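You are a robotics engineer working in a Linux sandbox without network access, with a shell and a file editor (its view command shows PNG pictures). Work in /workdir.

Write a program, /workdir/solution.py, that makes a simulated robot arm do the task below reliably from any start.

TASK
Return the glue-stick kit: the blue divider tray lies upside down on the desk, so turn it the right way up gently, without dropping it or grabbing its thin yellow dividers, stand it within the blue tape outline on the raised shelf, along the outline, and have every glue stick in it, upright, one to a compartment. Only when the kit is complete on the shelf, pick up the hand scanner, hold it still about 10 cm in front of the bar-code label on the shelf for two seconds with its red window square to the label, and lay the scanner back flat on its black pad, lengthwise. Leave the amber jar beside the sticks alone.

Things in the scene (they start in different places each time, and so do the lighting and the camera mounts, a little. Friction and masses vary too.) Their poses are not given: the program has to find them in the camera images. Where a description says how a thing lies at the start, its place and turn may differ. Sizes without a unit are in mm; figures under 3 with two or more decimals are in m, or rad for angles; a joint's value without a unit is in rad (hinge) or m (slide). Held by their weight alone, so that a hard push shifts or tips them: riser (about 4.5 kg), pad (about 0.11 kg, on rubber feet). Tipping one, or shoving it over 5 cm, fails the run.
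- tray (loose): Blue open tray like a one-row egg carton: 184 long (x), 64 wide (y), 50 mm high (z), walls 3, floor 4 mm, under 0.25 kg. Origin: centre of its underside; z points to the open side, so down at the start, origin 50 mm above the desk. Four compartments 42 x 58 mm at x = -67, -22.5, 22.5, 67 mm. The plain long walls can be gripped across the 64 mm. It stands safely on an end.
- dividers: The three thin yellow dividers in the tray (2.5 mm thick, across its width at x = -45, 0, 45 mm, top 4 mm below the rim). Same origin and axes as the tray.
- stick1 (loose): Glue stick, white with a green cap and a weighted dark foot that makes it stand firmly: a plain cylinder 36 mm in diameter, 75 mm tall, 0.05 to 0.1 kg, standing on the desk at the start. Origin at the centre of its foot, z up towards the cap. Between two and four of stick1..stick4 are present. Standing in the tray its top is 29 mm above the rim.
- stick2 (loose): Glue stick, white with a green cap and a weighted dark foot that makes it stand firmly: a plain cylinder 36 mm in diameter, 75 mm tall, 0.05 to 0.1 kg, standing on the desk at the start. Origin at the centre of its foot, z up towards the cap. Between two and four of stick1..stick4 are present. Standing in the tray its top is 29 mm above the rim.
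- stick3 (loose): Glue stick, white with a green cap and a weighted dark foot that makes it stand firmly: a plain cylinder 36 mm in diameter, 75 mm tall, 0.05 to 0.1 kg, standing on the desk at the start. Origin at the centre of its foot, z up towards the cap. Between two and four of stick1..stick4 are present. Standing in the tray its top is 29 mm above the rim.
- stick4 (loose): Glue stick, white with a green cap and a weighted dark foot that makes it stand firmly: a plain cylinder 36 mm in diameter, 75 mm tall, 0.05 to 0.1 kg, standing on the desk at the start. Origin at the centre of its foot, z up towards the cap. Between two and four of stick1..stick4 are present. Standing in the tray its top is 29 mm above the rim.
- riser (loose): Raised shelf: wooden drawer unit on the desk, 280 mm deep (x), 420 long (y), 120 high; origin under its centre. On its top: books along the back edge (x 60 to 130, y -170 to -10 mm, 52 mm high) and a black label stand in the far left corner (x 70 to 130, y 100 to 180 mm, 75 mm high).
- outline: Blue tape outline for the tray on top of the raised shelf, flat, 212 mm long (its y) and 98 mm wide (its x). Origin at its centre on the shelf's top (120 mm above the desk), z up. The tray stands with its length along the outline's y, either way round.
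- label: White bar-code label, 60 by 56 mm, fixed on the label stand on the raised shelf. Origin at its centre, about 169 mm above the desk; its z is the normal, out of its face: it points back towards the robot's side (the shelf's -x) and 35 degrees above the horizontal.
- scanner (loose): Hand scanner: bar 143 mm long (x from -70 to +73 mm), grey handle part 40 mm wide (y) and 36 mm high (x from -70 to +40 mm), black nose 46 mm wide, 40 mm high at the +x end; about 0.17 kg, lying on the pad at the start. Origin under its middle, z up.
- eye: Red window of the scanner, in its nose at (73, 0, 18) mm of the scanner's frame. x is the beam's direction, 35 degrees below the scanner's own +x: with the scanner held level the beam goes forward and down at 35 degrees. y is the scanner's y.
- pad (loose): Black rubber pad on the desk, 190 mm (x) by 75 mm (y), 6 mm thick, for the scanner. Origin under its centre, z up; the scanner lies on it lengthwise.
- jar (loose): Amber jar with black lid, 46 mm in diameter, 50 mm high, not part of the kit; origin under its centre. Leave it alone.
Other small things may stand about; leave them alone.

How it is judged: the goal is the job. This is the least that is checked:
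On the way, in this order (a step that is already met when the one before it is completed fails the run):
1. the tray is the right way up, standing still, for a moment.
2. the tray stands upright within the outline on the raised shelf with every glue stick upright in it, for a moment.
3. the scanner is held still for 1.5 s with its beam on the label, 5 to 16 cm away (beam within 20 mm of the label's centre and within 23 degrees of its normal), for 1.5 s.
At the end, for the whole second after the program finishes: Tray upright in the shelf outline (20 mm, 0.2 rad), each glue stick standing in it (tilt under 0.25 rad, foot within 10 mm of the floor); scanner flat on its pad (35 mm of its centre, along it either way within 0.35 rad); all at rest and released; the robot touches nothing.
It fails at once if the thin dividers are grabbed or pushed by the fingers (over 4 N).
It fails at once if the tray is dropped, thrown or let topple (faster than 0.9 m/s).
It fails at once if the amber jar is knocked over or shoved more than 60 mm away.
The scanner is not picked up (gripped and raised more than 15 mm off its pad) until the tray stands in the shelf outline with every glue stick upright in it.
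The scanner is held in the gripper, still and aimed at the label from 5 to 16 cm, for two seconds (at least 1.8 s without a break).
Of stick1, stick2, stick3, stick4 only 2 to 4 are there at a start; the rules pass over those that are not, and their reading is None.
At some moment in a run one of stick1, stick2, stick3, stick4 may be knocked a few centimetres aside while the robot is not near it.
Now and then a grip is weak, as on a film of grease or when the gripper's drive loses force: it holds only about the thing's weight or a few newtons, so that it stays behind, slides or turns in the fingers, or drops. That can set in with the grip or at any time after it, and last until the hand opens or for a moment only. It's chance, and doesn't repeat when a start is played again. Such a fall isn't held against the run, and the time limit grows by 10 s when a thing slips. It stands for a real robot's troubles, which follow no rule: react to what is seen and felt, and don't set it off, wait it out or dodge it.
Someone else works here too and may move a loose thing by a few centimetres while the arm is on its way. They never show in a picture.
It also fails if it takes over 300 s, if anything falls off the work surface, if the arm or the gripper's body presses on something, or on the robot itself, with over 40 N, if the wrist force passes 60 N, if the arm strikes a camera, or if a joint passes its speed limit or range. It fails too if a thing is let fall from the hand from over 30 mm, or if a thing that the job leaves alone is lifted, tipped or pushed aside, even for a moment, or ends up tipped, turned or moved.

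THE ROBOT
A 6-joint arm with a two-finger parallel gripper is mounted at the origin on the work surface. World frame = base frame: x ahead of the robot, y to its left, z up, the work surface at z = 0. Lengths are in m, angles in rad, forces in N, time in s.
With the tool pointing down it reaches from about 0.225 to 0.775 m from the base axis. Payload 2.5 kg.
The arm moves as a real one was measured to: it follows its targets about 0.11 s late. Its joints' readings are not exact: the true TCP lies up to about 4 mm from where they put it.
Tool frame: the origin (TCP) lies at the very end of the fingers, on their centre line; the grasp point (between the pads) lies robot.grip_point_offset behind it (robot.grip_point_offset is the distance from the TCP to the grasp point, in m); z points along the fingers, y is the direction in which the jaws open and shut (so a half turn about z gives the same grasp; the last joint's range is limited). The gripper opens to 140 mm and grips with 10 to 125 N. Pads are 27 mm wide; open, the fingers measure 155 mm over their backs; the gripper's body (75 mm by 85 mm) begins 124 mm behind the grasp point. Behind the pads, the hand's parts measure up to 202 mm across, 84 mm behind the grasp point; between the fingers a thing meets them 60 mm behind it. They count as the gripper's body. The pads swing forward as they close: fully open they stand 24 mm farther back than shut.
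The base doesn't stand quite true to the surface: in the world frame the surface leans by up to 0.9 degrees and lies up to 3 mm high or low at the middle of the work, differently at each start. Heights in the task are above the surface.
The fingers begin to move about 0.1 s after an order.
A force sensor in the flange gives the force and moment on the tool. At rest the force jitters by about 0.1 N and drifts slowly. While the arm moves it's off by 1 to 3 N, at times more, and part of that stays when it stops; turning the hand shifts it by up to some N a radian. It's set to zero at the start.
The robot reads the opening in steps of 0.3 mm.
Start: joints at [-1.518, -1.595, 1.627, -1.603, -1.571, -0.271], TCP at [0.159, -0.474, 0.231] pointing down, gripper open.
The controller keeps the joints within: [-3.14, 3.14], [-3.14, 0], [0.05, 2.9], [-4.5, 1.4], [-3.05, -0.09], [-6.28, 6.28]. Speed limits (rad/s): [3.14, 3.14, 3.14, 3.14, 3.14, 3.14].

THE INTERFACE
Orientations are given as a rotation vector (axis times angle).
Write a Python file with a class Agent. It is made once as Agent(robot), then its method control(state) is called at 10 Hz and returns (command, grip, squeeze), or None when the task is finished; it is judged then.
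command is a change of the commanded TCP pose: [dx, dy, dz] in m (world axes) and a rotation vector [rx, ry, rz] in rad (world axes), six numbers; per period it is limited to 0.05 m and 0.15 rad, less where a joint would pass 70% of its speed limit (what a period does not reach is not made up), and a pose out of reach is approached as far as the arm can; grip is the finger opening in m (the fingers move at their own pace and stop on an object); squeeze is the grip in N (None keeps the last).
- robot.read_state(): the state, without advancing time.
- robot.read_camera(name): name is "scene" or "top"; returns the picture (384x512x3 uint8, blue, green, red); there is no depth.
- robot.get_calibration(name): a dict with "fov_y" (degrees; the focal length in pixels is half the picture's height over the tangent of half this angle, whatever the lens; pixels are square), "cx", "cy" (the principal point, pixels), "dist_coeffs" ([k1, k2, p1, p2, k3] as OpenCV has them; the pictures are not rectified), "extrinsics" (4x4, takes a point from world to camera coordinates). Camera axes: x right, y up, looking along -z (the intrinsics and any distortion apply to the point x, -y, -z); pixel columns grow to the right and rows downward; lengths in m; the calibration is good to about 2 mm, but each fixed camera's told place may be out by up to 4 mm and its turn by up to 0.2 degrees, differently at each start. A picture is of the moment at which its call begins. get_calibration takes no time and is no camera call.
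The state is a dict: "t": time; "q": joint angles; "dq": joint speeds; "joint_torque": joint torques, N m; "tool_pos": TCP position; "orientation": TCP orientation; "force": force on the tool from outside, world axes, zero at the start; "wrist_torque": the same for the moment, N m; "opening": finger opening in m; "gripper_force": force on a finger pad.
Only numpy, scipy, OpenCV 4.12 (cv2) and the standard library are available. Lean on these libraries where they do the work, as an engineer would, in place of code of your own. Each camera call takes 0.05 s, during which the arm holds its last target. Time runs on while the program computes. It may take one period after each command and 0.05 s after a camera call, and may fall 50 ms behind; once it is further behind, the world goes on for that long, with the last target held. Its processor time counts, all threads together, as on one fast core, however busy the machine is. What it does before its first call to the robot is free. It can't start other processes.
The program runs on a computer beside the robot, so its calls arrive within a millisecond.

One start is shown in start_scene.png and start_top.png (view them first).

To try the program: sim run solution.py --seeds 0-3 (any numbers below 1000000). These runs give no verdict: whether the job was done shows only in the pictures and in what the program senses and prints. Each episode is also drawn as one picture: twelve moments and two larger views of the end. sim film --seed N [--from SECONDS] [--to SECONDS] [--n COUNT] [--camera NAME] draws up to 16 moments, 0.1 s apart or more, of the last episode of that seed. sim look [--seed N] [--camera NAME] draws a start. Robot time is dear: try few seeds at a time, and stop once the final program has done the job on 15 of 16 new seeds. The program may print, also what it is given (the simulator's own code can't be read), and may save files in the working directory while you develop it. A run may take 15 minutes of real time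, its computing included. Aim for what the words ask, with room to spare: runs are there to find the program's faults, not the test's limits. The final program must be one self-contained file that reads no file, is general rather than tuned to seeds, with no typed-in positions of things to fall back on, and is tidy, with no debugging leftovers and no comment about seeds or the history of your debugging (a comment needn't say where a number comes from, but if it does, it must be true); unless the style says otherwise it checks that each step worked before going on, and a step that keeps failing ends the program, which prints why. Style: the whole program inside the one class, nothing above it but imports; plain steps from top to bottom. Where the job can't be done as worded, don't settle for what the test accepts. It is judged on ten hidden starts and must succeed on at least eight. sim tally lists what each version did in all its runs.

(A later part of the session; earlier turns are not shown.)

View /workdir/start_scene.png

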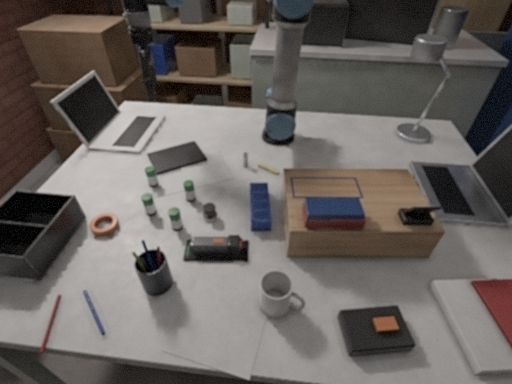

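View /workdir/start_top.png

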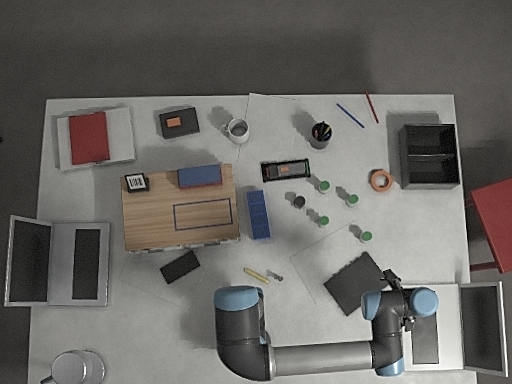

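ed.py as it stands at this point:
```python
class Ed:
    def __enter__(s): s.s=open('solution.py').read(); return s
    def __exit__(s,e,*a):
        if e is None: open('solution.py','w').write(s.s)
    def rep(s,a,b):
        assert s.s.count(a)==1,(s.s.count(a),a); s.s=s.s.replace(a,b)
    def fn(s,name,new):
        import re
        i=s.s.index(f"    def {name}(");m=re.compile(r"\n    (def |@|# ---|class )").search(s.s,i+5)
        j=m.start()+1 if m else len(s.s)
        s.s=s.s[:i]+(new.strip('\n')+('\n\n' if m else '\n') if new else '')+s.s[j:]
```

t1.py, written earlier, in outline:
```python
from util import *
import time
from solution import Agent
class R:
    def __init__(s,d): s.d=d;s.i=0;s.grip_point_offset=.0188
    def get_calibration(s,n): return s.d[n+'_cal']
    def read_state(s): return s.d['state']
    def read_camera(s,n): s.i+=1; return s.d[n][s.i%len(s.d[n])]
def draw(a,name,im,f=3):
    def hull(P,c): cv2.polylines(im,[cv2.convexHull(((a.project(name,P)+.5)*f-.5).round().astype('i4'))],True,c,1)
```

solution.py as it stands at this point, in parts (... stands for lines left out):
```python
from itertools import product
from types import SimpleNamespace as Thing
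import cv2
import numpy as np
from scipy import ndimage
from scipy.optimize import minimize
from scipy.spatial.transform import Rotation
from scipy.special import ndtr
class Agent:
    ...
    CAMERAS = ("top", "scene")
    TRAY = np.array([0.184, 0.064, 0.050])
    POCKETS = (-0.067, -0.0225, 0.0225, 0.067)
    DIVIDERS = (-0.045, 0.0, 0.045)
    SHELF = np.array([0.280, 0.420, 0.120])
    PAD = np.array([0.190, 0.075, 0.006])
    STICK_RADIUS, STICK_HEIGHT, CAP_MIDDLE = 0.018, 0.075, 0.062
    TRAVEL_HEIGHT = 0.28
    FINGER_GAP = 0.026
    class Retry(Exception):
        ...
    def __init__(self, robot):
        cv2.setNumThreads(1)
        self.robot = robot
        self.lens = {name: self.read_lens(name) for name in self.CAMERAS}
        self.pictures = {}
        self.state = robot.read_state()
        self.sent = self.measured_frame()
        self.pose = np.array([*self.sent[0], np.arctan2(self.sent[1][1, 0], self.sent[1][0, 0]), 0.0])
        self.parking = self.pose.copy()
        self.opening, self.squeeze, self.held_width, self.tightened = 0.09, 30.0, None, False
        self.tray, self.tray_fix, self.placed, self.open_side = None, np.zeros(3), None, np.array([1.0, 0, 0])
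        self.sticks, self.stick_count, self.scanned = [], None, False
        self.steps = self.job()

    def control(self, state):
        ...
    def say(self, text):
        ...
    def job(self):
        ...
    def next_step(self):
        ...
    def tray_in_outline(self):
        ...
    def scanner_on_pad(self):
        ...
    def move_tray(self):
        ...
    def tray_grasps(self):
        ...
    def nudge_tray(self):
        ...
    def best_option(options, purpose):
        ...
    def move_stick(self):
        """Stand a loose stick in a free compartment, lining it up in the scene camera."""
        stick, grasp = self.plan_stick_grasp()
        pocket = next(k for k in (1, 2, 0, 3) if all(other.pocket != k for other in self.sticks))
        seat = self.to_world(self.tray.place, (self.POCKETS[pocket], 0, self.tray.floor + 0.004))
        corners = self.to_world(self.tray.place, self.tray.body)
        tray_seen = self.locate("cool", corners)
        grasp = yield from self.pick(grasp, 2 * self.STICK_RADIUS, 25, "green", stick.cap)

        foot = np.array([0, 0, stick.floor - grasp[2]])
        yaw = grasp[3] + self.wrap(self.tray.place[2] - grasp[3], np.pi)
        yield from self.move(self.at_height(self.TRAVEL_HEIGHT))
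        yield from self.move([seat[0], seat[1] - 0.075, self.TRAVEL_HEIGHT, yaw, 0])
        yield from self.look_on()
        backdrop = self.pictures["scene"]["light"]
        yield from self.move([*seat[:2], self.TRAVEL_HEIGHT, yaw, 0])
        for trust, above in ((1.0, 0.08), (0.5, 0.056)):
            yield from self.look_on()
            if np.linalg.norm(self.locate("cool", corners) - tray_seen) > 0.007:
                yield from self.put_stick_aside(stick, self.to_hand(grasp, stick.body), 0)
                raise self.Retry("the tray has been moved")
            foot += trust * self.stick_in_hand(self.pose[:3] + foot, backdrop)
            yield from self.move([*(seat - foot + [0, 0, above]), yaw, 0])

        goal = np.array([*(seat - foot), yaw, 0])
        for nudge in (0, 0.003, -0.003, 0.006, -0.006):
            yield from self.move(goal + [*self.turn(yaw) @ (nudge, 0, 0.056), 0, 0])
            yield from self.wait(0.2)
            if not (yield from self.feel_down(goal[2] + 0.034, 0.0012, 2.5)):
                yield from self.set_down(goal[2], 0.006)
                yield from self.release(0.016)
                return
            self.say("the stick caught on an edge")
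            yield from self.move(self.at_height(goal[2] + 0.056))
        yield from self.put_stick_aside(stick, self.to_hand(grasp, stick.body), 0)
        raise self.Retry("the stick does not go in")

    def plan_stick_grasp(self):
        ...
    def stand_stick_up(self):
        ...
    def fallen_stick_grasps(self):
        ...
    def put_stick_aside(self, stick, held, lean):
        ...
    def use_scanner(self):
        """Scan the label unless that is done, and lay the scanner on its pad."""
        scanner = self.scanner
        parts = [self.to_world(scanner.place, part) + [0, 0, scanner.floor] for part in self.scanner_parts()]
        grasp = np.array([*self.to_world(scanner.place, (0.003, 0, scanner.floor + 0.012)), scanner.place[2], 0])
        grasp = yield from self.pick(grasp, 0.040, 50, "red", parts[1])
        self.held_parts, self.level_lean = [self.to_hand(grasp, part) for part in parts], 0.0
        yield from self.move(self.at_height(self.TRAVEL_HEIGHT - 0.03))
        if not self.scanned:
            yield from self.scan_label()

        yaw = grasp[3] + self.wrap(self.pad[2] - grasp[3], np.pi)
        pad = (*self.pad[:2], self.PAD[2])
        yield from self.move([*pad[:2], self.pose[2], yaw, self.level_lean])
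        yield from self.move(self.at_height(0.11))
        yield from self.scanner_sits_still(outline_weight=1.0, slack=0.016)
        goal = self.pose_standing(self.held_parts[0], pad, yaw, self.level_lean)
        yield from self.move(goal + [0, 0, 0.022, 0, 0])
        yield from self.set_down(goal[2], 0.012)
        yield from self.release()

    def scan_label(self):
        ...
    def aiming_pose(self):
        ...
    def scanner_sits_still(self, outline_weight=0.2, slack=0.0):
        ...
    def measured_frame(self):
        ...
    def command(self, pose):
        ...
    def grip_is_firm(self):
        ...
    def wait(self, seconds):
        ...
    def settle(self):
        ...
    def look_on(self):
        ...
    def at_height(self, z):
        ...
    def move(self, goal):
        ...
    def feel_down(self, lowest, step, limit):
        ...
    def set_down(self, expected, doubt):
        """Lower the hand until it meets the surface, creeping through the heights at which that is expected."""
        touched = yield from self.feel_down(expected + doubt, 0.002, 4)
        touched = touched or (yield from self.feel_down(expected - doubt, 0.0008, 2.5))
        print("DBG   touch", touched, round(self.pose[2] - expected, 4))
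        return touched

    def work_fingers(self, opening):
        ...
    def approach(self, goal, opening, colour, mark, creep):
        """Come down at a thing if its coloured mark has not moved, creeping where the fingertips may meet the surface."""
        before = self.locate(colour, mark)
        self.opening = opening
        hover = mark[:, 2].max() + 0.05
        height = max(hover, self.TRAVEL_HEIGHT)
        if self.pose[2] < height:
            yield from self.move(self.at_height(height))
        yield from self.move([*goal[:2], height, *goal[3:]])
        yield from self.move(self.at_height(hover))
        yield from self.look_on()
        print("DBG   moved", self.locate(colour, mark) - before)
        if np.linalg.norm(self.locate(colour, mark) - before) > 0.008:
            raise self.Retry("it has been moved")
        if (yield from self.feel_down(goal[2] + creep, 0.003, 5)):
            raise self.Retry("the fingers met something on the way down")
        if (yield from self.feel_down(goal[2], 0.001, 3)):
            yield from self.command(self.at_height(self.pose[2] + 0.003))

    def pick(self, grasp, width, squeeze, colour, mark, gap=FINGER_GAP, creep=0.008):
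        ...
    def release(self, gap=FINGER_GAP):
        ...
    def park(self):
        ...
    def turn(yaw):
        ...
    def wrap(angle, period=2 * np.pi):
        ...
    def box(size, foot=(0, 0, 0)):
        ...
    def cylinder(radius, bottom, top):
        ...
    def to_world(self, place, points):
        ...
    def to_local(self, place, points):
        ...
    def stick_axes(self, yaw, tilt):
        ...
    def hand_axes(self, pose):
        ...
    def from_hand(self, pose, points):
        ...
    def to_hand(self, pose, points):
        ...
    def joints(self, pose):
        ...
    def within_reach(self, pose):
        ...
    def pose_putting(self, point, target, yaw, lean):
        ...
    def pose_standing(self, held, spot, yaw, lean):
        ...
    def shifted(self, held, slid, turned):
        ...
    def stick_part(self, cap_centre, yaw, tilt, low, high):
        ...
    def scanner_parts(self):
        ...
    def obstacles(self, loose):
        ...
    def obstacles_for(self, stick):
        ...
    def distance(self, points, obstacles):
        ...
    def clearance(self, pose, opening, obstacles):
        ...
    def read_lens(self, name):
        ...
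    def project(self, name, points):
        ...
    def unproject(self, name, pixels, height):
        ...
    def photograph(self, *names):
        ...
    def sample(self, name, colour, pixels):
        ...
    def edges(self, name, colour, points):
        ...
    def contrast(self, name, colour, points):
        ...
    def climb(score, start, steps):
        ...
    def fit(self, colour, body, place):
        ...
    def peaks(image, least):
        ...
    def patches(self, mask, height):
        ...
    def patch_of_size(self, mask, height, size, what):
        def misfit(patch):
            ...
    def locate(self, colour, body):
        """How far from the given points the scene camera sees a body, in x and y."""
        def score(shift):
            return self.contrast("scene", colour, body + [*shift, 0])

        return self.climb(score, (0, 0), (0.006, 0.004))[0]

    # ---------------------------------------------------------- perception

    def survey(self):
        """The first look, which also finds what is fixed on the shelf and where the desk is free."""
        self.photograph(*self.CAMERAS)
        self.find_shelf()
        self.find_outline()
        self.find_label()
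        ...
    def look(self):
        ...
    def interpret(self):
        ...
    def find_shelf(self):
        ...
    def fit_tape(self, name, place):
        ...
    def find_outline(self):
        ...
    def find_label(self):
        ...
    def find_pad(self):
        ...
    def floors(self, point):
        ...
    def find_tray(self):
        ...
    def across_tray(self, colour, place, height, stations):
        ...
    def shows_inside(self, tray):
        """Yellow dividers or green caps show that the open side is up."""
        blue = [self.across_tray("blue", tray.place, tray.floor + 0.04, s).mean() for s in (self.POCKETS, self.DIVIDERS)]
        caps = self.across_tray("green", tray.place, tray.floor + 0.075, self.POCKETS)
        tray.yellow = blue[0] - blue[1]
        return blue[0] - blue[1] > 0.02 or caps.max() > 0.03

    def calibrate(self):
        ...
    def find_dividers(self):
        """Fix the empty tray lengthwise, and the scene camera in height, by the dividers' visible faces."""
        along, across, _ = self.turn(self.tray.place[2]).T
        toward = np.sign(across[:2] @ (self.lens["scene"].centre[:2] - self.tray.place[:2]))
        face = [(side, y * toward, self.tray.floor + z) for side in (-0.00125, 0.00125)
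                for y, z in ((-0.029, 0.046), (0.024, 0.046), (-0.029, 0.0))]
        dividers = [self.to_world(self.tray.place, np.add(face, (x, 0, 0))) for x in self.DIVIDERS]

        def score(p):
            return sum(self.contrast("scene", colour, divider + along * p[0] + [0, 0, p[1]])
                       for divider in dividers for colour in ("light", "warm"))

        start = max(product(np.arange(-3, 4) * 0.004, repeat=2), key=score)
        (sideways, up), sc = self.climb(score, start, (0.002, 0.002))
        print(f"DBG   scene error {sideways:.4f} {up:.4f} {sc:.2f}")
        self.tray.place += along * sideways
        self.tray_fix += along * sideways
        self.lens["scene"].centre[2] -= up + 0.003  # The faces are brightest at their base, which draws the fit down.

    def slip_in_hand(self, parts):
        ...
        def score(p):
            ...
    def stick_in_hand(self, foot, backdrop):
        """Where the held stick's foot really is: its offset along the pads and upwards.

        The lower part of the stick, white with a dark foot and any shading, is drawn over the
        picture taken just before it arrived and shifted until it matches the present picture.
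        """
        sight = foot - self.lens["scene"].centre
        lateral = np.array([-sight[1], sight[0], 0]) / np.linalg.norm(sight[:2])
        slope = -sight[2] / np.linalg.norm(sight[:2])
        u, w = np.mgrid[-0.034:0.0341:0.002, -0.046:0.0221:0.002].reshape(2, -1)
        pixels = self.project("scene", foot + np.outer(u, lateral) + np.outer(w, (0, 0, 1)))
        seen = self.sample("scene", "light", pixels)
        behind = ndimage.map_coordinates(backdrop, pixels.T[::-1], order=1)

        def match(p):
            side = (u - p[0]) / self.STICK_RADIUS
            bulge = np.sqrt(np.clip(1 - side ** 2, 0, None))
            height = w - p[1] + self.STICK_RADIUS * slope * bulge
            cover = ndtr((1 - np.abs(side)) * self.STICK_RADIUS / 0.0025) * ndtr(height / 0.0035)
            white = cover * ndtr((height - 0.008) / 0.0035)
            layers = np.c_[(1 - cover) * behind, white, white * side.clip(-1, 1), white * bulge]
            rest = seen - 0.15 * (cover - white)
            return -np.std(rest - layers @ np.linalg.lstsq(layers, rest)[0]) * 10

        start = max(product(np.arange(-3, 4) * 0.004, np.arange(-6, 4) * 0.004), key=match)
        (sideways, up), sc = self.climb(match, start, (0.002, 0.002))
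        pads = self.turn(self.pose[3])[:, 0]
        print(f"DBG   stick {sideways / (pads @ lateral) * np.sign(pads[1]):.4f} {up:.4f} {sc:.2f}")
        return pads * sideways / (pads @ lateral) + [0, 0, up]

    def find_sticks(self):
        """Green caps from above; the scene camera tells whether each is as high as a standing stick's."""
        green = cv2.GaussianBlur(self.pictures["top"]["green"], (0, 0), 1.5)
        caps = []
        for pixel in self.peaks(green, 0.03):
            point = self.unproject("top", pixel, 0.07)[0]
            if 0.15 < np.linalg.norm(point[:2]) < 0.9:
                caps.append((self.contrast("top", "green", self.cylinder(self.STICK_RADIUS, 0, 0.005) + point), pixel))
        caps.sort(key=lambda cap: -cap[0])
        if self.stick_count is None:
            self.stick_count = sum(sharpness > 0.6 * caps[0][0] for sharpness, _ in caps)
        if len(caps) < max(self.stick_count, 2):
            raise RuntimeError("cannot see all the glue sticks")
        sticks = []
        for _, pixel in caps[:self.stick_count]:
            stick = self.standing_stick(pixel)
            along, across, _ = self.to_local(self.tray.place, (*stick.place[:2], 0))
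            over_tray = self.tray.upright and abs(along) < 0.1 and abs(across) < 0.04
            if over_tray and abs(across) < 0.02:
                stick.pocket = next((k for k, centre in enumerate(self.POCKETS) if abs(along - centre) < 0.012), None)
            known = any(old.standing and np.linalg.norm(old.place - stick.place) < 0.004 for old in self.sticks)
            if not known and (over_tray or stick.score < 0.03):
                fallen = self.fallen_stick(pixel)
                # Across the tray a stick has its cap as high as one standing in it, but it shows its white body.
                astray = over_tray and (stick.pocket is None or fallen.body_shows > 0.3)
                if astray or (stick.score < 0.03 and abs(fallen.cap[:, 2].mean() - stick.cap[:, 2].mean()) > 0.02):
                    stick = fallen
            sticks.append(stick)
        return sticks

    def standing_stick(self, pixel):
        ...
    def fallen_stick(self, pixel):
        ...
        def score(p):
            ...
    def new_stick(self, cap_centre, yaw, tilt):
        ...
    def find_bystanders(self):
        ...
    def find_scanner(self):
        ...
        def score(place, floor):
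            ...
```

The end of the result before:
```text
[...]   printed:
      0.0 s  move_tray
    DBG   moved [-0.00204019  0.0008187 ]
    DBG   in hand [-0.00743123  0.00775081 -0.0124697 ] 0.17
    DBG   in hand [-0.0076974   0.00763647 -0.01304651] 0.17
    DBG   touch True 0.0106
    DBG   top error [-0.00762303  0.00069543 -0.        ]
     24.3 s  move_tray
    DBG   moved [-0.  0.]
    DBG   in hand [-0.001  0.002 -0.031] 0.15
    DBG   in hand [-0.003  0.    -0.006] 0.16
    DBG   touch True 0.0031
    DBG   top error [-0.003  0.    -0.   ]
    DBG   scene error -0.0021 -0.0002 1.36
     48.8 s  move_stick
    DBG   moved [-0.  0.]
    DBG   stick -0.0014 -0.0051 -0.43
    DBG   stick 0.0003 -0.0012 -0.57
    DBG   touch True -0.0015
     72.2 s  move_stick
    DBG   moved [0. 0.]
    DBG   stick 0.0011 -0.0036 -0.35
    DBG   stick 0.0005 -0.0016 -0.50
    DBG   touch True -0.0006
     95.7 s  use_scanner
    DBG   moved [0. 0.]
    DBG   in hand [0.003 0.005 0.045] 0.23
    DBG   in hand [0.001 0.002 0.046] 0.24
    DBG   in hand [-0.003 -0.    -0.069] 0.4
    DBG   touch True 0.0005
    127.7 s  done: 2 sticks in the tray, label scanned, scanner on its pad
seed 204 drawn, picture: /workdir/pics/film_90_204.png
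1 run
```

```bash
cd /workdir; python3 - <<'E'
from ed import Ed
import re
with Ed() as e:
    e.s=re.sub(r'\n *print\(f?"DBG.*','',e.s)
    e.rep('''        if np.linalg.norm(self.locate(colour, mark) - before) > 0.008:
''','''        if self.has_moved(colour, mark, before):
''')
    e.rep('''np.linalg.norm(self.locate("cool", corners) - tray_seen) > 0.007:''','''self.has_moved("cool", corners, tray_seen):''')
    e.rep('''    # ---------------------------------------------------------- perception
''','''    def has_moved(self, colour, body, before):
        """Whether a body has left its place; if it was there after all at the last alarm, the arm's shadow is allowed for."""
        centre = body.mean(axis=0)
        limit = 0.016 if np.linalg.norm(centre - self.last_alarm) < 0.004 else 0.008
        if np.linalg.norm(self.locate(colour, body) - before) < limit:
            return False
        self.last_alarm = centre
        return True

    # ---------------------------------------------------------- perception
''')
    e.rep('''        self.steps = self.job()''','''        self.last_alarm = np.full(3, np.inf)
        self.steps = self.job()''')
    e.rep('''                astray = over_tray and (stick.pocket is None or fallen.body_shows > 0.3)
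                if astray or (stick.score < 0.03 and abs(fallen.cap[:, 2].mean() - stick.cap[:, 2].mean()) > 0.02):
''','''                astray = over_tray and (stick.pocket is None or fallen.body_shows > 0.3)
                higher = fallen.cap[:, 2].mean() - stick.cap[:, 2].mean()
                if astray or (over_tray and higher > 0.025) or (stick.score < 0.03 and abs(higher) > 0.02):
''')
    e.rep('''        self.held_parts, self.level_lean = [self.to_hand(grasp, part) for part in parts], 0.0
''','''        as_gripped = [self.to_hand(grasp, part) for part in parts]
        self.held_parts, self.level_lean = as_gripped, 0.0
''')
    e.rep('''        pad = (*self.pad[:2], self.PAD[2])
        yield from self.move([*pad[:2], self.pose[2], yaw, self.level_lean])
''','''        pad = (*self.pad[:2], self.PAD[2])
        yield from self.move([*pad[:2], self.pose[2], yaw, self.level_lean])
        if not self.level_lean:
            self.held_parts = as_gripped
''')
    e.rep('''        touched = yield from self.feel_down(expected + doubt, 0.002, 4)
        touched = touched or (yield from self.feel_down(expected - doubt, 0.0008, 2.5))
        return touched
''','''        if not (yield from self.feel_down(expected + doubt, 0.002, 4)):
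            yield from self.feel_down(expected - doubt, 0.0008, 2.5)
''')
    e.rep("        tray.yellow = blue[0] - blue[1]\n","")
    e.s=e.s.replace("(sideways, up), sc = self.climb(score, start, (0.002, 0.002))","sideways, up = self.climb(score, start, (0.002, 0.002))[0]").replace("(sideways, up), sc = self.climb(match, start, (0.002, 0.002))","sideways, up = self.climb(match, start, (0.002, 0.002))[0]")
E
cat > t11.py <<'E'
from t1 import *
for s in (0,9,10,2,3,121,200,201,202,203,204):
    L,P=log(s)
    for p in [p for p in P if p['who']=='look:look' and 15<p['t']<55]:
        a=at(p);a.tray_fix=np.zeros(3);t=a.find_tray()
        if t.on_end:
            r=[]
            for dy in (0,np.pi/2):
                pl,sc=a.fit('cool',t.body,t.place+[0,0,dy]);B=a.to_world(pl,t.body);sh=a.locate('cool',B).clip(-.015,.015)
                r+=[a.wrap(pl[2]-a.shelf[2]-np.pi/2,np.pi),sc+a.contrast('scene','cool',B+[*sh,0])]
            print(s,np.array(r))
E
python3 t11.py; python3 -m pyflakes solution.py 2>&1 | head; awk 'length>120{print FILENAME":"NR": "length}' solution.py | wc -l; wc solution.py; sed -n '/--- cameras/,$p' solution.py
```

```text
0 [ 0.025  0.355 -1.283  0.262]
9 [ 0.047  0.324 -1.429  0.26 ]
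10 [ 0.014  0.338 -1.475  0.25 ]
2 [ 0.004  0.303 -1.446  0.234]
3 [-0.001  0.294  1.524  0.254]
121 [ 0.035  0.323 -1.52   0.237]
200 [ 0.025  0.338 -1.432  0.256]
201 [ 0.063  0.351 -1.237  0.254]
202 [ 0.022  0.333 -1.296  0.233]
203 [-0.002  0.294 -1.55   0.258]
204 [-0.001  0.38   1.501  0.301]
19
 1006  5942 55047 solution.py
    # ------------------------------------------------------------- cameras

    def read_lens(self, name):
        told = self.robot.get_calibration(name)
        focal = 192 / np.tan(np.radians(told["fov_y"]) / 2)
        frame = np.diag([1.0, -1.0, -1.0]) @ np.asarray(told["extrinsics"])[:3]
        return Thing(matrix=np.array([[focal, 0, told["cx"]], [0, focal, told["cy"]], [0, 0, 1]]),
                     distortion=np.asarray(told["dist_coeffs"], float),
                     axes=frame[:, :3], rotvec=cv2.Rodrigues(frame[:, :3])[0],
                     centre=-frame[:, :3].T @ frame[:, 3])

    def project(self, name, points):
        lens = self.lens[name]
        points = np.reshape(points, (-1, 3)) - lens.centre
        return cv2.projectPoints(points, lens.rotvec, np.zeros(3), lens.matrix, lens.distortion)[0][:, 0]

    def unproject(self, name, pixels, height):
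        lens = self.lens[name]
        flat = cv2.undistortPoints(np.reshape(pixels, (-1, 1, 2)).astype(float), lens.matrix, lens.distortion)
        rays = np.c_[flat[:, 0], np.ones(len(flat))] @ lens.axes
        return lens.centre + rays * (height - lens.centre[2]) / rays[:, 2:]

    def photograph(self, *names):
        """Average a few pictures, balance them on the grey desk and split them into colour maps."""
        for name in names:
            picture = np.mean([self.robot.read_camera(name) for _ in range(3)], axis=0, dtype=np.float32)
            middle = picture[120:320:3, 100:420:3].reshape(-1, 3)
            plain = middle[(np.ptp(middle, axis=1) < 30) & (middle[:, 1] > 80)]
            b, g, r = cv2.split(picture / np.median(plain, axis=0))
            light = (b + g + r) / 3
            self.pictures[name] = {"blue": b - g, "green": g - np.maximum(r, b), "red": r - g, "warm": r - b,
                                   "light": light, "dark": -light, "cool": b - r}

    def sample(self, name, colour, pixels):
        return ndimage.map_coordinates(self.pictures[name][colour], pixels.T[::-1], order=1, mode="nearest")

    def edges(self, name, colour, points):
        """For each side of a convex body's silhouette: how much more colour lies inside than outside, and its length."""
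        corners = cv2.convexHull(self.project(name, points).astype(np.float32))[:, 0].astype(float)
        sides = np.roll(corners, -1, axis=0) - corners
        lengths = np.linalg.norm(sides, axis=1) + 1e-9
        along = np.linspace(0, 1, int(np.clip(lengths.max() / 12, 1, 4)) * 6 + 1)[1::2]
        rim = corners[:, None] + along[:, None] * sides[:, None]
        outward = 1.3 * (sides[:, ::-1] * [1, -1] / lengths[:, None])[:, None]
        inside, outside = self.sample(name, colour, np.reshape([rim - outward, rim + outward], (-1, 2))).reshape(
            2, len(corners), -1).mean(axis=2)
        return inside - outside, lengths

    def contrast(self, name, colour, points):
        steps, lengths = self.edges(name, colour, points)
        return steps @ lengths / lengths.sum()

    @staticmethod
    def climb(score, start, steps):
        """The nearby parameters with the highest score, and that score."""
        start, steps = np.asarray(start, float), np.asarray(steps, float)
        simplex = np.vstack([np.zeros(len(start)), np.eye(len(start))])
        best = minimize(lambda u: -score(start + u * steps), simplex[0], method="Nelder-Mead",
                        options={"initial_simplex": simplex, "xatol": 0.03, "fatol": 1e-3, "maxfev": 200})
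        return start + best.x * steps, -best.fun

    def fit(self, colour, body, place):
        """Slide and turn a body until its silhouette lies on the colour's edges in the top picture."""
        return self.climb(lambda p: self.contrast("top", colour, self.to_world(p, body)), place, (0.004, 0.004, 0.05))

    @staticmethod
    def peaks(image, least):
        """Pixels (column, row) of the local maxima."""
        return np.argwhere((image == cv2.dilate(image, np.ones((9, 9)))) & (image > least))[:, ::-1]

    def patches(self, mask, height):
        """The patches of a mask of the top picture, as rectangles lying at the given height."""
        found = []
        for contour in cv2.findContours(mask.astype(np.uint8), cv2.RETR_LIST, cv2.CHAIN_APPROX_SIMPLE)[0]:
            if cv2.contourArea(contour) >= 8:
                points = self.unproject("top", contour, height)[:, :2].astype(np.float32)
                (x, y), (a, b), angle = cv2.minAreaRect(points)
                yaw = self.wrap(np.radians(angle) + (np.pi / 2 if b > a else 0), np.pi)
                if 0.25 < np.hypot(x, y) < 0.9:
                    found.append(Thing(place=np.array([x, y, yaw]), size=np.array([max(a, b), min(a, b)]),
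                                       area=cv2.contourArea(points)))
        return found

    def patch_of_size(self, mask, height, size, what):
        def misfit(patch):
            return np.abs(patch.size / size - 1).max() + abs(patch.area / np.prod(size) - 1) / 2

        best = min(self.patches(mask, height), key=misfit, default=None)
        if best is None or misfit(best) > 0.4:
            raise RuntimeError(f"cannot see the {what}")
        return best

    def locate(self, colour, body):
        """How far from the given points the scene camera sees a body, in x and y."""
        def score(shift):
            return self.contrast("scene", colour, body + [*shift, 0])

        return self.climb(score, (0, 0), (0.006, 0.004))[0]

    def has_moved(self, colour, body, before):
        """Whether a body has left its place; if it was there after all at the last alarm, the arm's shadow is allowed for."""
        centre = body.mean(axis=0)
        limit = 0.016 if np.linalg.norm(centre - self.last_alarm) < 0.004 else 0.008
        if np.linalg.norm(self.locate(colour, body) - before) < limit:
            return False
        self.last_alarm = centre
        return True

    # ---------------------------------------------------------- perception

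    def survey(self):
        """The first look, which also finds what is fixed on the shelf and where the desk is free."""
        self.photograph(*self.CAMERAS)
        self.find_shelf()
        self.find_outline()
        self.find_label()
        self.pad = self.find_scanner().place
        self.interpret()
        self.spare_spots = [self.to_world(self.tray.place, (x, 0, 0))[:2] for x in (-0.05, 0, 0.05)]
        self.spare_spots += [stick.place[:2] for stick in self.sticks]

    def look(self):
        self.photograph(*self.CAMERAS)
        self.interpret()
        if self.placed is not None and np.linalg.norm(self.placed[:2] - self.tray.place[:2]) < 0.018:
            self.calibrate()
        self.placed = None

    def interpret(self):
        self.find_shelf()
        self.pad = self.find_pad()
        self.tray = self.find_tray()
        self.sticks = self.find_sticks()
        self.bystanders = self.find_bystanders()

    def find_shelf(self):
        top = self.SHELF[2]
        warm, blue = self.pictures["top"]["warm"], self.pictures["top"]["blue"]
        wood = (warm > 0.1) & (blue < -0.22 * warm)
        x, y, yaw = self.patch_of_size(wood, top, self.SHELF[1::-1], "shelf").place
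        board = self.box(self.SHELF * [1, 1, 0], (0, 0, top))
        self.shelf = self.fit("warm", board, (x, y, self.wrap(yaw + np.pi / 2, np.pi)))[0]

    def fit_tape(self, name, place):
        inner, outer = (self.box((length, length - 0.114, 0), (0, 0, self.SHELF[2])) for length in (0.194, 0.218))
        return self.climb(lambda p: self.contrast(name, "warm", self.to_world(p, inner))
                          - self.contrast(name, "warm", self.to_world(p, outer)), place, (0.004, 0.004, 0.03))[0]

    def find_outline(self):
        """The outline in the shelf's frame. Both cameras see its y well, so they are made to meet half way."""
        warm = self.pictures["top"]["warm"]
        wood = (warm > 0.1) & (warm > 0.8 * cv2.dilate(warm, np.ones((9, 9))))
        above = self.fit_tape("top", self.patch_of_size(wood, self.SHELF[2], (0.19, 0.075), "tape outline").place)
        self.outline = self.to_local(self.shelf, (*above[:2], self.SHELF[2]))
        disagreement = self.fit_tape("scene", above)[1] - above[1]
        self.lens["top"].centre[1] += disagreement / 2
        self.lens["scene"].centre[1] -= disagreement / 2
        self.shelf[1] += disagreement / 2

    def find_label(self):
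        """The label's centre in the shelf's frame: a white square on the black stand."""
        square = Rotation.from_euler("y", -55, degrees=True).apply(self.box((0.056, 0.060, 0))) + [0, 0, 0.169]
        spot, score = self.climb(lambda p: self.contrast("top", "light", self.to_world(self.shelf, square + [*p, 0])),
                                 (0.1, 0.14), (0.004, 0.004))
        if score < 0.1:
            raise RuntimeError("cannot see the label")
        self.label = np.array([*spot, 0.169])

    def find_pad(self):
        """The black pad, near where it was last thought to be."""
        body = self.box(self.PAD)
        shifts = np.arange(-6, 7) * 0.007
        starts = [self.pad + shift for shift in product(shifts, shifts, (-0.08, 0, 0.08))]
        start = max(starts, key=lambda place: self.contrast("top", "dark", self.to_world(place, body)))
        return self.fit("dark", body, start)[0]

    def floors(self, point):
        """The heights on which a thing seen at about this place may rest."""
        outside = (np.abs(self.to_local(self.shelf, point)[:2]) - self.SHELF[:2] / 2).max()
        return [height for height, possible in ((0.0, outside > -0.02), (self.SHELF[2], outside < 0.02)) if possible]

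    def find_tray(self):
        """Try the tray on each of its faces on every blue patch, against both pictures."""
        mask = (self.pictures["top"]["blue"] > 0.05).astype(np.uint8)
        books = self.project("top", self.to_world(self.shelf, self.box((0.08, 0.17, 0.052), (0.095, -0.09, 0.12))))
        cv2.fillConvexPoly(mask, cv2.convexHull(books.round().astype(np.int32)), 0)
        mask = cv2.morphologyEx(mask, cv2.MORPH_OPEN, np.ones((2, 2)))
        mask = cv2.morphologyEx(mask, cv2.MORPH_CLOSE, cv2.getStructuringElement(cv2.MORPH_ELLIPSE, (15, 15)))
        starts = [(self.tray.size, self.tray.floor, self.tray.place)] if self.tray else []
        for patch in self.patches(mask, 0.0):
            if patch.area < 0.002:
                continue
            pixel = self.project("top", (*patch.place[:2], 0))
            for order, turned in (([0, 1, 2], 0), ([0, 2, 1], 0), *(([2, 1, 0], k * np.pi / 4) for k in range(4))):
                size = self.TRAY[order]
                for floor in self.floors(self.unproject("top", pixel, 0.06 + size[2] / 2)[0]):
                    x, y, _ = self.unproject("top", pixel, floor + size[2] / 2)[0]
                    starts.append((size, floor, (x, y, patch.place[2] + turned)))
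        guesses = []
        for size, floor, start in starts:
            body = self.box(size, (0, 0, floor))
            place, score = self.fit("cool", body, start)
            placed = self.to_world(place, body)
            shift = self.locate("cool", placed).clip(-0.015, 0.015)
            score += self.contrast("scene", "cool", placed + [*shift, 0])
            guesses.append(Thing(size=size, floor=floor, round=False, body=body, place=place, score=score))
        tray = max(guesses, key=lambda guess: guess.score, default=None)
        if tray is None or tray.score < 0.13:
            raise RuntimeError("cannot see the tray")
        tray.on_end = tray.size[2] == self.TRAY[0]
        tray.upright = tray.size[2] == self.TRAY[2] and self.shows_inside(tray)
        if tray.upright and tray.floor:
            tray.place += self.tray_fix
            if self.tray and self.tray.upright:
                drift = np.r_[tray.place[:2] - self.tray.place[:2], 0.1 * self.wrap(tray.place[2] - self.tray.place[2], np.pi)]
                tray.place = self.tray.place if np.linalg.norm(drift) < 0.004 else tray.place
        return tray

    def across_tray(self, colour, place, height, stations):
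        """The mean colour, seen from above, of lines across the tray."""
        points = self.to_world(place, list(product(stations, np.linspace(-0.024, 0.024, 9), [height])))
        return self.sample("top", colour, self.project("top", points)).reshape(len(stations), -1).mean(axis=1)

    def shows_inside(self, tray):
        """Yellow dividers or green caps show that the open side is up."""
        blue = [self.across_tray("blue", tray.place, tray.floor + 0.04, s).mean() for s in (self.POCKETS, self.DIVIDERS)]
        caps = self.across_tray("green", tray.place, tray.floor + 0.075, self.POCKETS)
        return blue[0] - blue[1] > 0.02 or caps.max() > 0.03

    def calibrate(self):
        """The jaws centred the tray that they set down, which shows the top camera's error in that direction."""
        across = self.turn(self.shelf[2])[:, 0]
        error = across * ((self.placed[:2] - self.tray.place[:2]) @ across[:2])
        if self.tray.upright:
            # Beside the blue tape the tray's edge blurs, so this part of the error is the tray's alone.
            self.tray.place += error
            self.tray_fix += error
            if all(stick.pocket is None for stick in self.sticks):
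                self.find_dividers()
        else:
            self.lens["top"].centre += error
        self.interpret()

    def find_dividers(self):
        """Fix the empty tray lengthwise, and the scene camera in height, by the dividers' visible faces."""
        along, across, _ = self.turn(self.tray.place[2]).T
        toward = np.sign(across[:2] @ (self.lens["scene"].centre[:2] - self.tray.place[:2]))
        face = [(side, y * toward, self.tray.floor + z) for side in (-0.00125, 0.00125)
                for y, z in ((-0.029, 0.046), (0.024, 0.046), (-0.029, 0.0))]
        dividers = [self.to_world(self.tray.place, np.add(face, (x, 0, 0))) for x in self.DIVIDERS]

        def score(p):
            return sum(self.contrast("scene", colour, divider + along * p[0] + [0, 0, p[1]])
                       for divider in dividers for colour in ("light", "warm"))

        start = max(product(np.arange(-3, 4) * 0.004, repeat=2), key=score)
        sideways, up = self.climb(score, start, (0.002, 0.002))[0]
        self.tray.place += along * sideways
        self.tray_fix += along * sideways
        self.lens["scene"].centre[2] -= up + 0.003  # The faces are brightest at their base, which draws the fit down.

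    def slip_in_hand(self, parts):
        """How a held thing, given as (colour, weight, points) parts, has slid and turned in the fingers."""
        parts = list(parts)
        yield from self.look_on()

        def score(p):
            return sum(weight * self.contrast("scene", colour, self.from_hand(self.pose, self.shifted(points, p[:2], p[2])))
                       for colour, weight, points in parts) * (1 - 2 * np.hypot(p[0], p[1]))

        starts = sorted(product((-0.02, 0, 0.02), (-0.012, 0, 0.012), np.arange(-7, 8) * 0.2), key=score)[-2:]
        best, quality = max((self.climb(score, start, (0.005, 0.005, 0.05)) for start in [*starts, (0, 0, 0)]),
                            key=lambda fitted: fitted[1])
        return best[:2], best[2], quality

    def stick_in_hand(self, foot, backdrop):
        """Where the held stick's foot really is: its offset along the pads and upwards.

        The lower part of the stick, white with a dark foot and any shading, is drawn over the
        picture taken just before it arrived and shifted until it matches the present picture.
        """
        sight = foot - self.lens["scene"].centre
        lateral = np.array([-sight[1], sight[0], 0]) / np.linalg.norm(sight[:2])
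        slope = -sight[2] / np.linalg.norm(sight[:2])
        u, w = np.mgrid[-0.034:0.0341:0.002, -0.046:0.0221:0.002].reshape(2, -1)
        pixels = self.project("scene", foot + np.outer(u, lateral) + np.outer(w, (0, 0, 1)))
        seen = self.sample("scene", "light", pixels)
        behind = ndimage.map_coordinates(backdrop, pixels.T[::-1], order=1)

        def match(p):
            side = (u - p[0]) / self.STICK_RADIUS
            bulge = np.sqrt(np.clip(1 - side ** 2, 0, None))
            height = w - p[1] + self.STICK_RADIUS * slope * bulge
            cover = ndtr((1 - np.abs(side)) * self.STICK_RADIUS / 0.0025) * ndtr(height / 0.0035)
            white = cover * ndtr((height - 0.008) / 0.0035)
            layers = np.c_[(1 - cover) * behind, white, white * side.clip(-1, 1), white * bulge]
            rest = seen - 0.15 * (cover - white)
            return -np.std(rest - layers @ np.linalg.lstsq(layers, rest)[0]) * 10

        start = max(product(np.arange(-3, 4) * 0.004, np.arange(-6, 4) * 0.004), key=match)
        sideways, up = self.climb(match, start, (0.002, 0.002))[0]
        pads = self.turn(self.pose[3])[:, 0]
        return pads * sideways / (pads @ lateral) + [0, 0, up]

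    def find_sticks(self):
        """Green caps from above; the scene camera tells whether each is as high as a standing stick's."""
        green = cv2.GaussianBlur(self.pictures["top"]["green"], (0, 0), 1.5)
        caps = []
        for pixel in self.peaks(green, 0.03):
            point = self.unproject("top", pixel, 0.07)[0]
            if 0.15 < np.linalg.norm(point[:2]) < 0.9:
                caps.append((self.contrast("top", "green", self.cylinder(self.STICK_RADIUS, 0, 0.005) + point), pixel))
        caps.sort(key=lambda cap: -cap[0])
        if self.stick_count is None:
            self.stick_count = sum(sharpness > 0.6 * caps[0][0] for sharpness, _ in caps)
        if len(caps) < max(self.stick_count, 2):
            raise RuntimeError("cannot see all the glue sticks")
        sticks = []
        for _, pixel in caps[:self.stick_count]:
            stick = self.standing_stick(pixel)
            along, across, _ = self.to_local(self.tray.place, (*stick.place[:2], 0))
            over_tray = self.tray.upright and abs(along) < 0.1 and abs(across) < 0.04
            if over_tray and abs(across) < 0.02:
                stick.pocket = next((k for k, centre in enumerate(self.POCKETS) if abs(along - centre) < 0.012), None)
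            known = any(old.standing and np.linalg.norm(old.place - stick.place) < 0.004 for old in self.sticks)
            if not known and (over_tray or stick.score < 0.03):
                fallen = self.fallen_stick(pixel)
                # Across the tray a stick has its cap as high as one standing in it, but it shows its white body.
                astray = over_tray and (stick.pocket is None or fallen.body_shows > 0.3)
                higher = fallen.cap[:, 2].mean() - stick.cap[:, 2].mean()
                if astray or (over_tray and higher > 0.025) or (stick.score < 0.03 and abs(higher) > 0.02):
                    stick = fallen
            sticks.append(stick)
        return sticks

    def standing_stick(self, pixel):
        guesses = []
        for floor in self.floors(self.unproject("top", pixel, 0.13)[0]):
            lid = self.cylinder(self.STICK_RADIUS, floor + 0.064, floor + self.STICK_HEIGHT)
            spot = self.climb(lambda p: self.contrast("top", "green", lid + [*p, 0]),
                              self.unproject("top", pixel, floor + 0.07)[0, :2], (0.004, 0.004))[0]
            stick = self.new_stick(np.array([*spot, floor + self.CAP_MIDDLE]), 0.0, 0.0)
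            shift = self.climb(lambda p: self.contrast("scene", "green", stick.cap + [*p, 0]), (0, 0), (0.005, 0.003))[0]
            stick.score = self.contrast("scene", "green", stick.cap + [*shift.clip(-0.015, 0.015), 0])
            guesses.append(stick)
        return max(guesses, key=lambda guess: guess.score)

    def fallen_stick(self, pixel):
        """Fit a stick at any height and slant: green cap, white body and dark foot in both pictures."""
        def score(p):
            parts = (("green", 1, 0.049, 0.075), ("light", 0.1, 0.008, 0.049), ("dark", 0.15, 0, 0.008))
            return sum(weight * self.contrast(name, colour, self.stick_part(p[:3], p[3], p[4], low, high))
                       for colour, weight, low, high in parts for name in self.CAMERAS)

        line = [self.unproject("top", pixel, height)[0] for height in np.arange(0.01, 0.25, 0.008)]
        greens = self.sample("scene", "green", self.project("scene", line))
        centres = [line[k] for k in np.argsort(greens * (greens == ndimage.maximum_filter1d(greens, 7)))[-2:]]
        starts = [(*centre, yaw, tilt) for centre, yaw, tilt in product(centres, np.arange(-9, 9) * np.pi / 9, (0.7, 1.1, 1.57))]
        best, quality = max((self.climb(score, start, (0.004, 0.004, 0.004, 0.1, 0.1)) for start in sorted(starts, key=score)[-2:]),
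                            key=lambda fitted: fitted[1])
        for floor in self.floors(best[:3]):
            if abs(best[2] - floor - self.STICK_RADIUS) < 0.018:
                best[:3] = self.unproject("top", self.project("top", best[:3]), floor + self.STICK_RADIUS)[0]
                best[4] = np.pi / 2
        stick = self.new_stick(best[:3], self.wrap(best[3] + (np.pi if best[4] < 0 else 0)), max(abs(best[4]), 0.01))
        stick.score = quality
        stick.body_shows = self.contrast("top", "light", self.stick_part(best[:3], *best[3:], 0.008, 0.049))
        return stick

    def new_stick(self, cap_centre, yaw, tilt):
        body = self.stick_part(cap_centre, yaw, tilt, 0, self.STICK_HEIGHT)
        size = np.ptp(self.to_local((0, 0, yaw), body), axis=0)
        return Thing(place=np.array([*body[:, :2].mean(axis=0), yaw]), size=size, floor=body[:, 2].min(), round=not tilt,
                     standing=not tilt, pocket=None, tilt=tilt, body=body,
                     cap=self.stick_part(cap_centre, yaw, tilt, 0.049, self.STICK_HEIGHT))

    def find_bystanders(self):
        """What the hand must stay clear of: the jar, by its round black lid, and any dark pot."""
        light = self.pictures["top"]["light"]
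        spots = cv2.GaussianBlur(light, (0, 0), 7) - cv2.GaussianBlur(light + 2 * self.pictures["top"]["green"], (0, 0), 3.5)
        lid = self.cylinder(0.022, 0.04, 0.05)
        lids = []
        for point in self.unproject("top", self.peaks(spots, 0.05), 0.05):
            if 0.3 < np.linalg.norm(point[:2]) < 0.8:
                spot = self.climb(lambda p: self.contrast("top", "dark", lid + [*p, 0]), point[:2], (0.004, 0.004))[0]
                roundness = np.percentile(self.edges("top", "dark", lid + [*spot, 0])[0], 25)
                if all(np.linalg.norm(spot - stick.place[:2]) > 0.025 for stick in self.sticks):
                    lids.append((roundness, *spot))
        things = [Thing(place=(x, y, 0), size=np.array([0.046, 0.046, 0.05]), floor=0, round=True)
                  for roundness, x, y in lids if roundness > 0.75 * max(lids)[0]]
        for patch in self.patches(light < 0.42, 0.1):
            if 0.06 < patch.size[1] and patch.size[0] < min(0.14, 1.7 * patch.size[1]) and self.floors((*patch.place[:2], 0)) == [0]:
                things.append(Thing(place=patch.place, size=np.array([0.11, 0.11, 0.17]), floor=0, round=True))
        return things

    def find_scanner(self):
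        """The orange button, the red window ahead of it and the grey back of the handle."""
        _, button, window = self.scanner_parts()
        handle = self.box((0.11, 0.04, 0), (-0.015, 0, 0.036))

        def score(place, floor):
            return sum(weight * self.contrast("top", colour, self.to_world(place, part) + [0, 0, floor]) for weight, colour, part
                       in ((2, "red", button), (2, "red", window), (0.5, "light", handle)))

        red = cv2.GaussianBlur(self.pictures["top"]["red"], (0, 0), 1.5)
        peaks = self.peaks(red - cv2.GaussianBlur(red, (0, 0), 5), 0.025)
        guesses = []
        for pixel in peaks:
            floor = max(*self.floors(self.unproject("top", pixel, 0.1)[0]), self.PAD[2])
            point = self.unproject("top", pixel, floor + 0.037)[0]
            if 0.25 < np.linalg.norm(point[:2]) < 0.8:
                starts = [(*(point - self.turn(yaw)[:, 0] * 0.015)[:2], yaw) for yaw in np.arange(-18, 18) * np.pi / 18]
                for start in sorted(starts, key=lambda place: score(place, floor))[-2:]:
                    place, quality = self.climb(lambda p: score(p, floor), start, (0.003, 0.003, 0.05))
                    steps, _ = self.edges("top", "red", self.to_world(place, button) + [0, 0, floor])
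                    if steps.min() > 0.05:
                        guesses.append(Thing(place=place, floor=floor, score=quality))
        scanner = max(guesses, key=lambda guess: guess.score, default=None)
        if scanner is None or scanner.score < 0.26:
            raise RuntimeError("cannot see the scanner lying button up")
        return scanner
```

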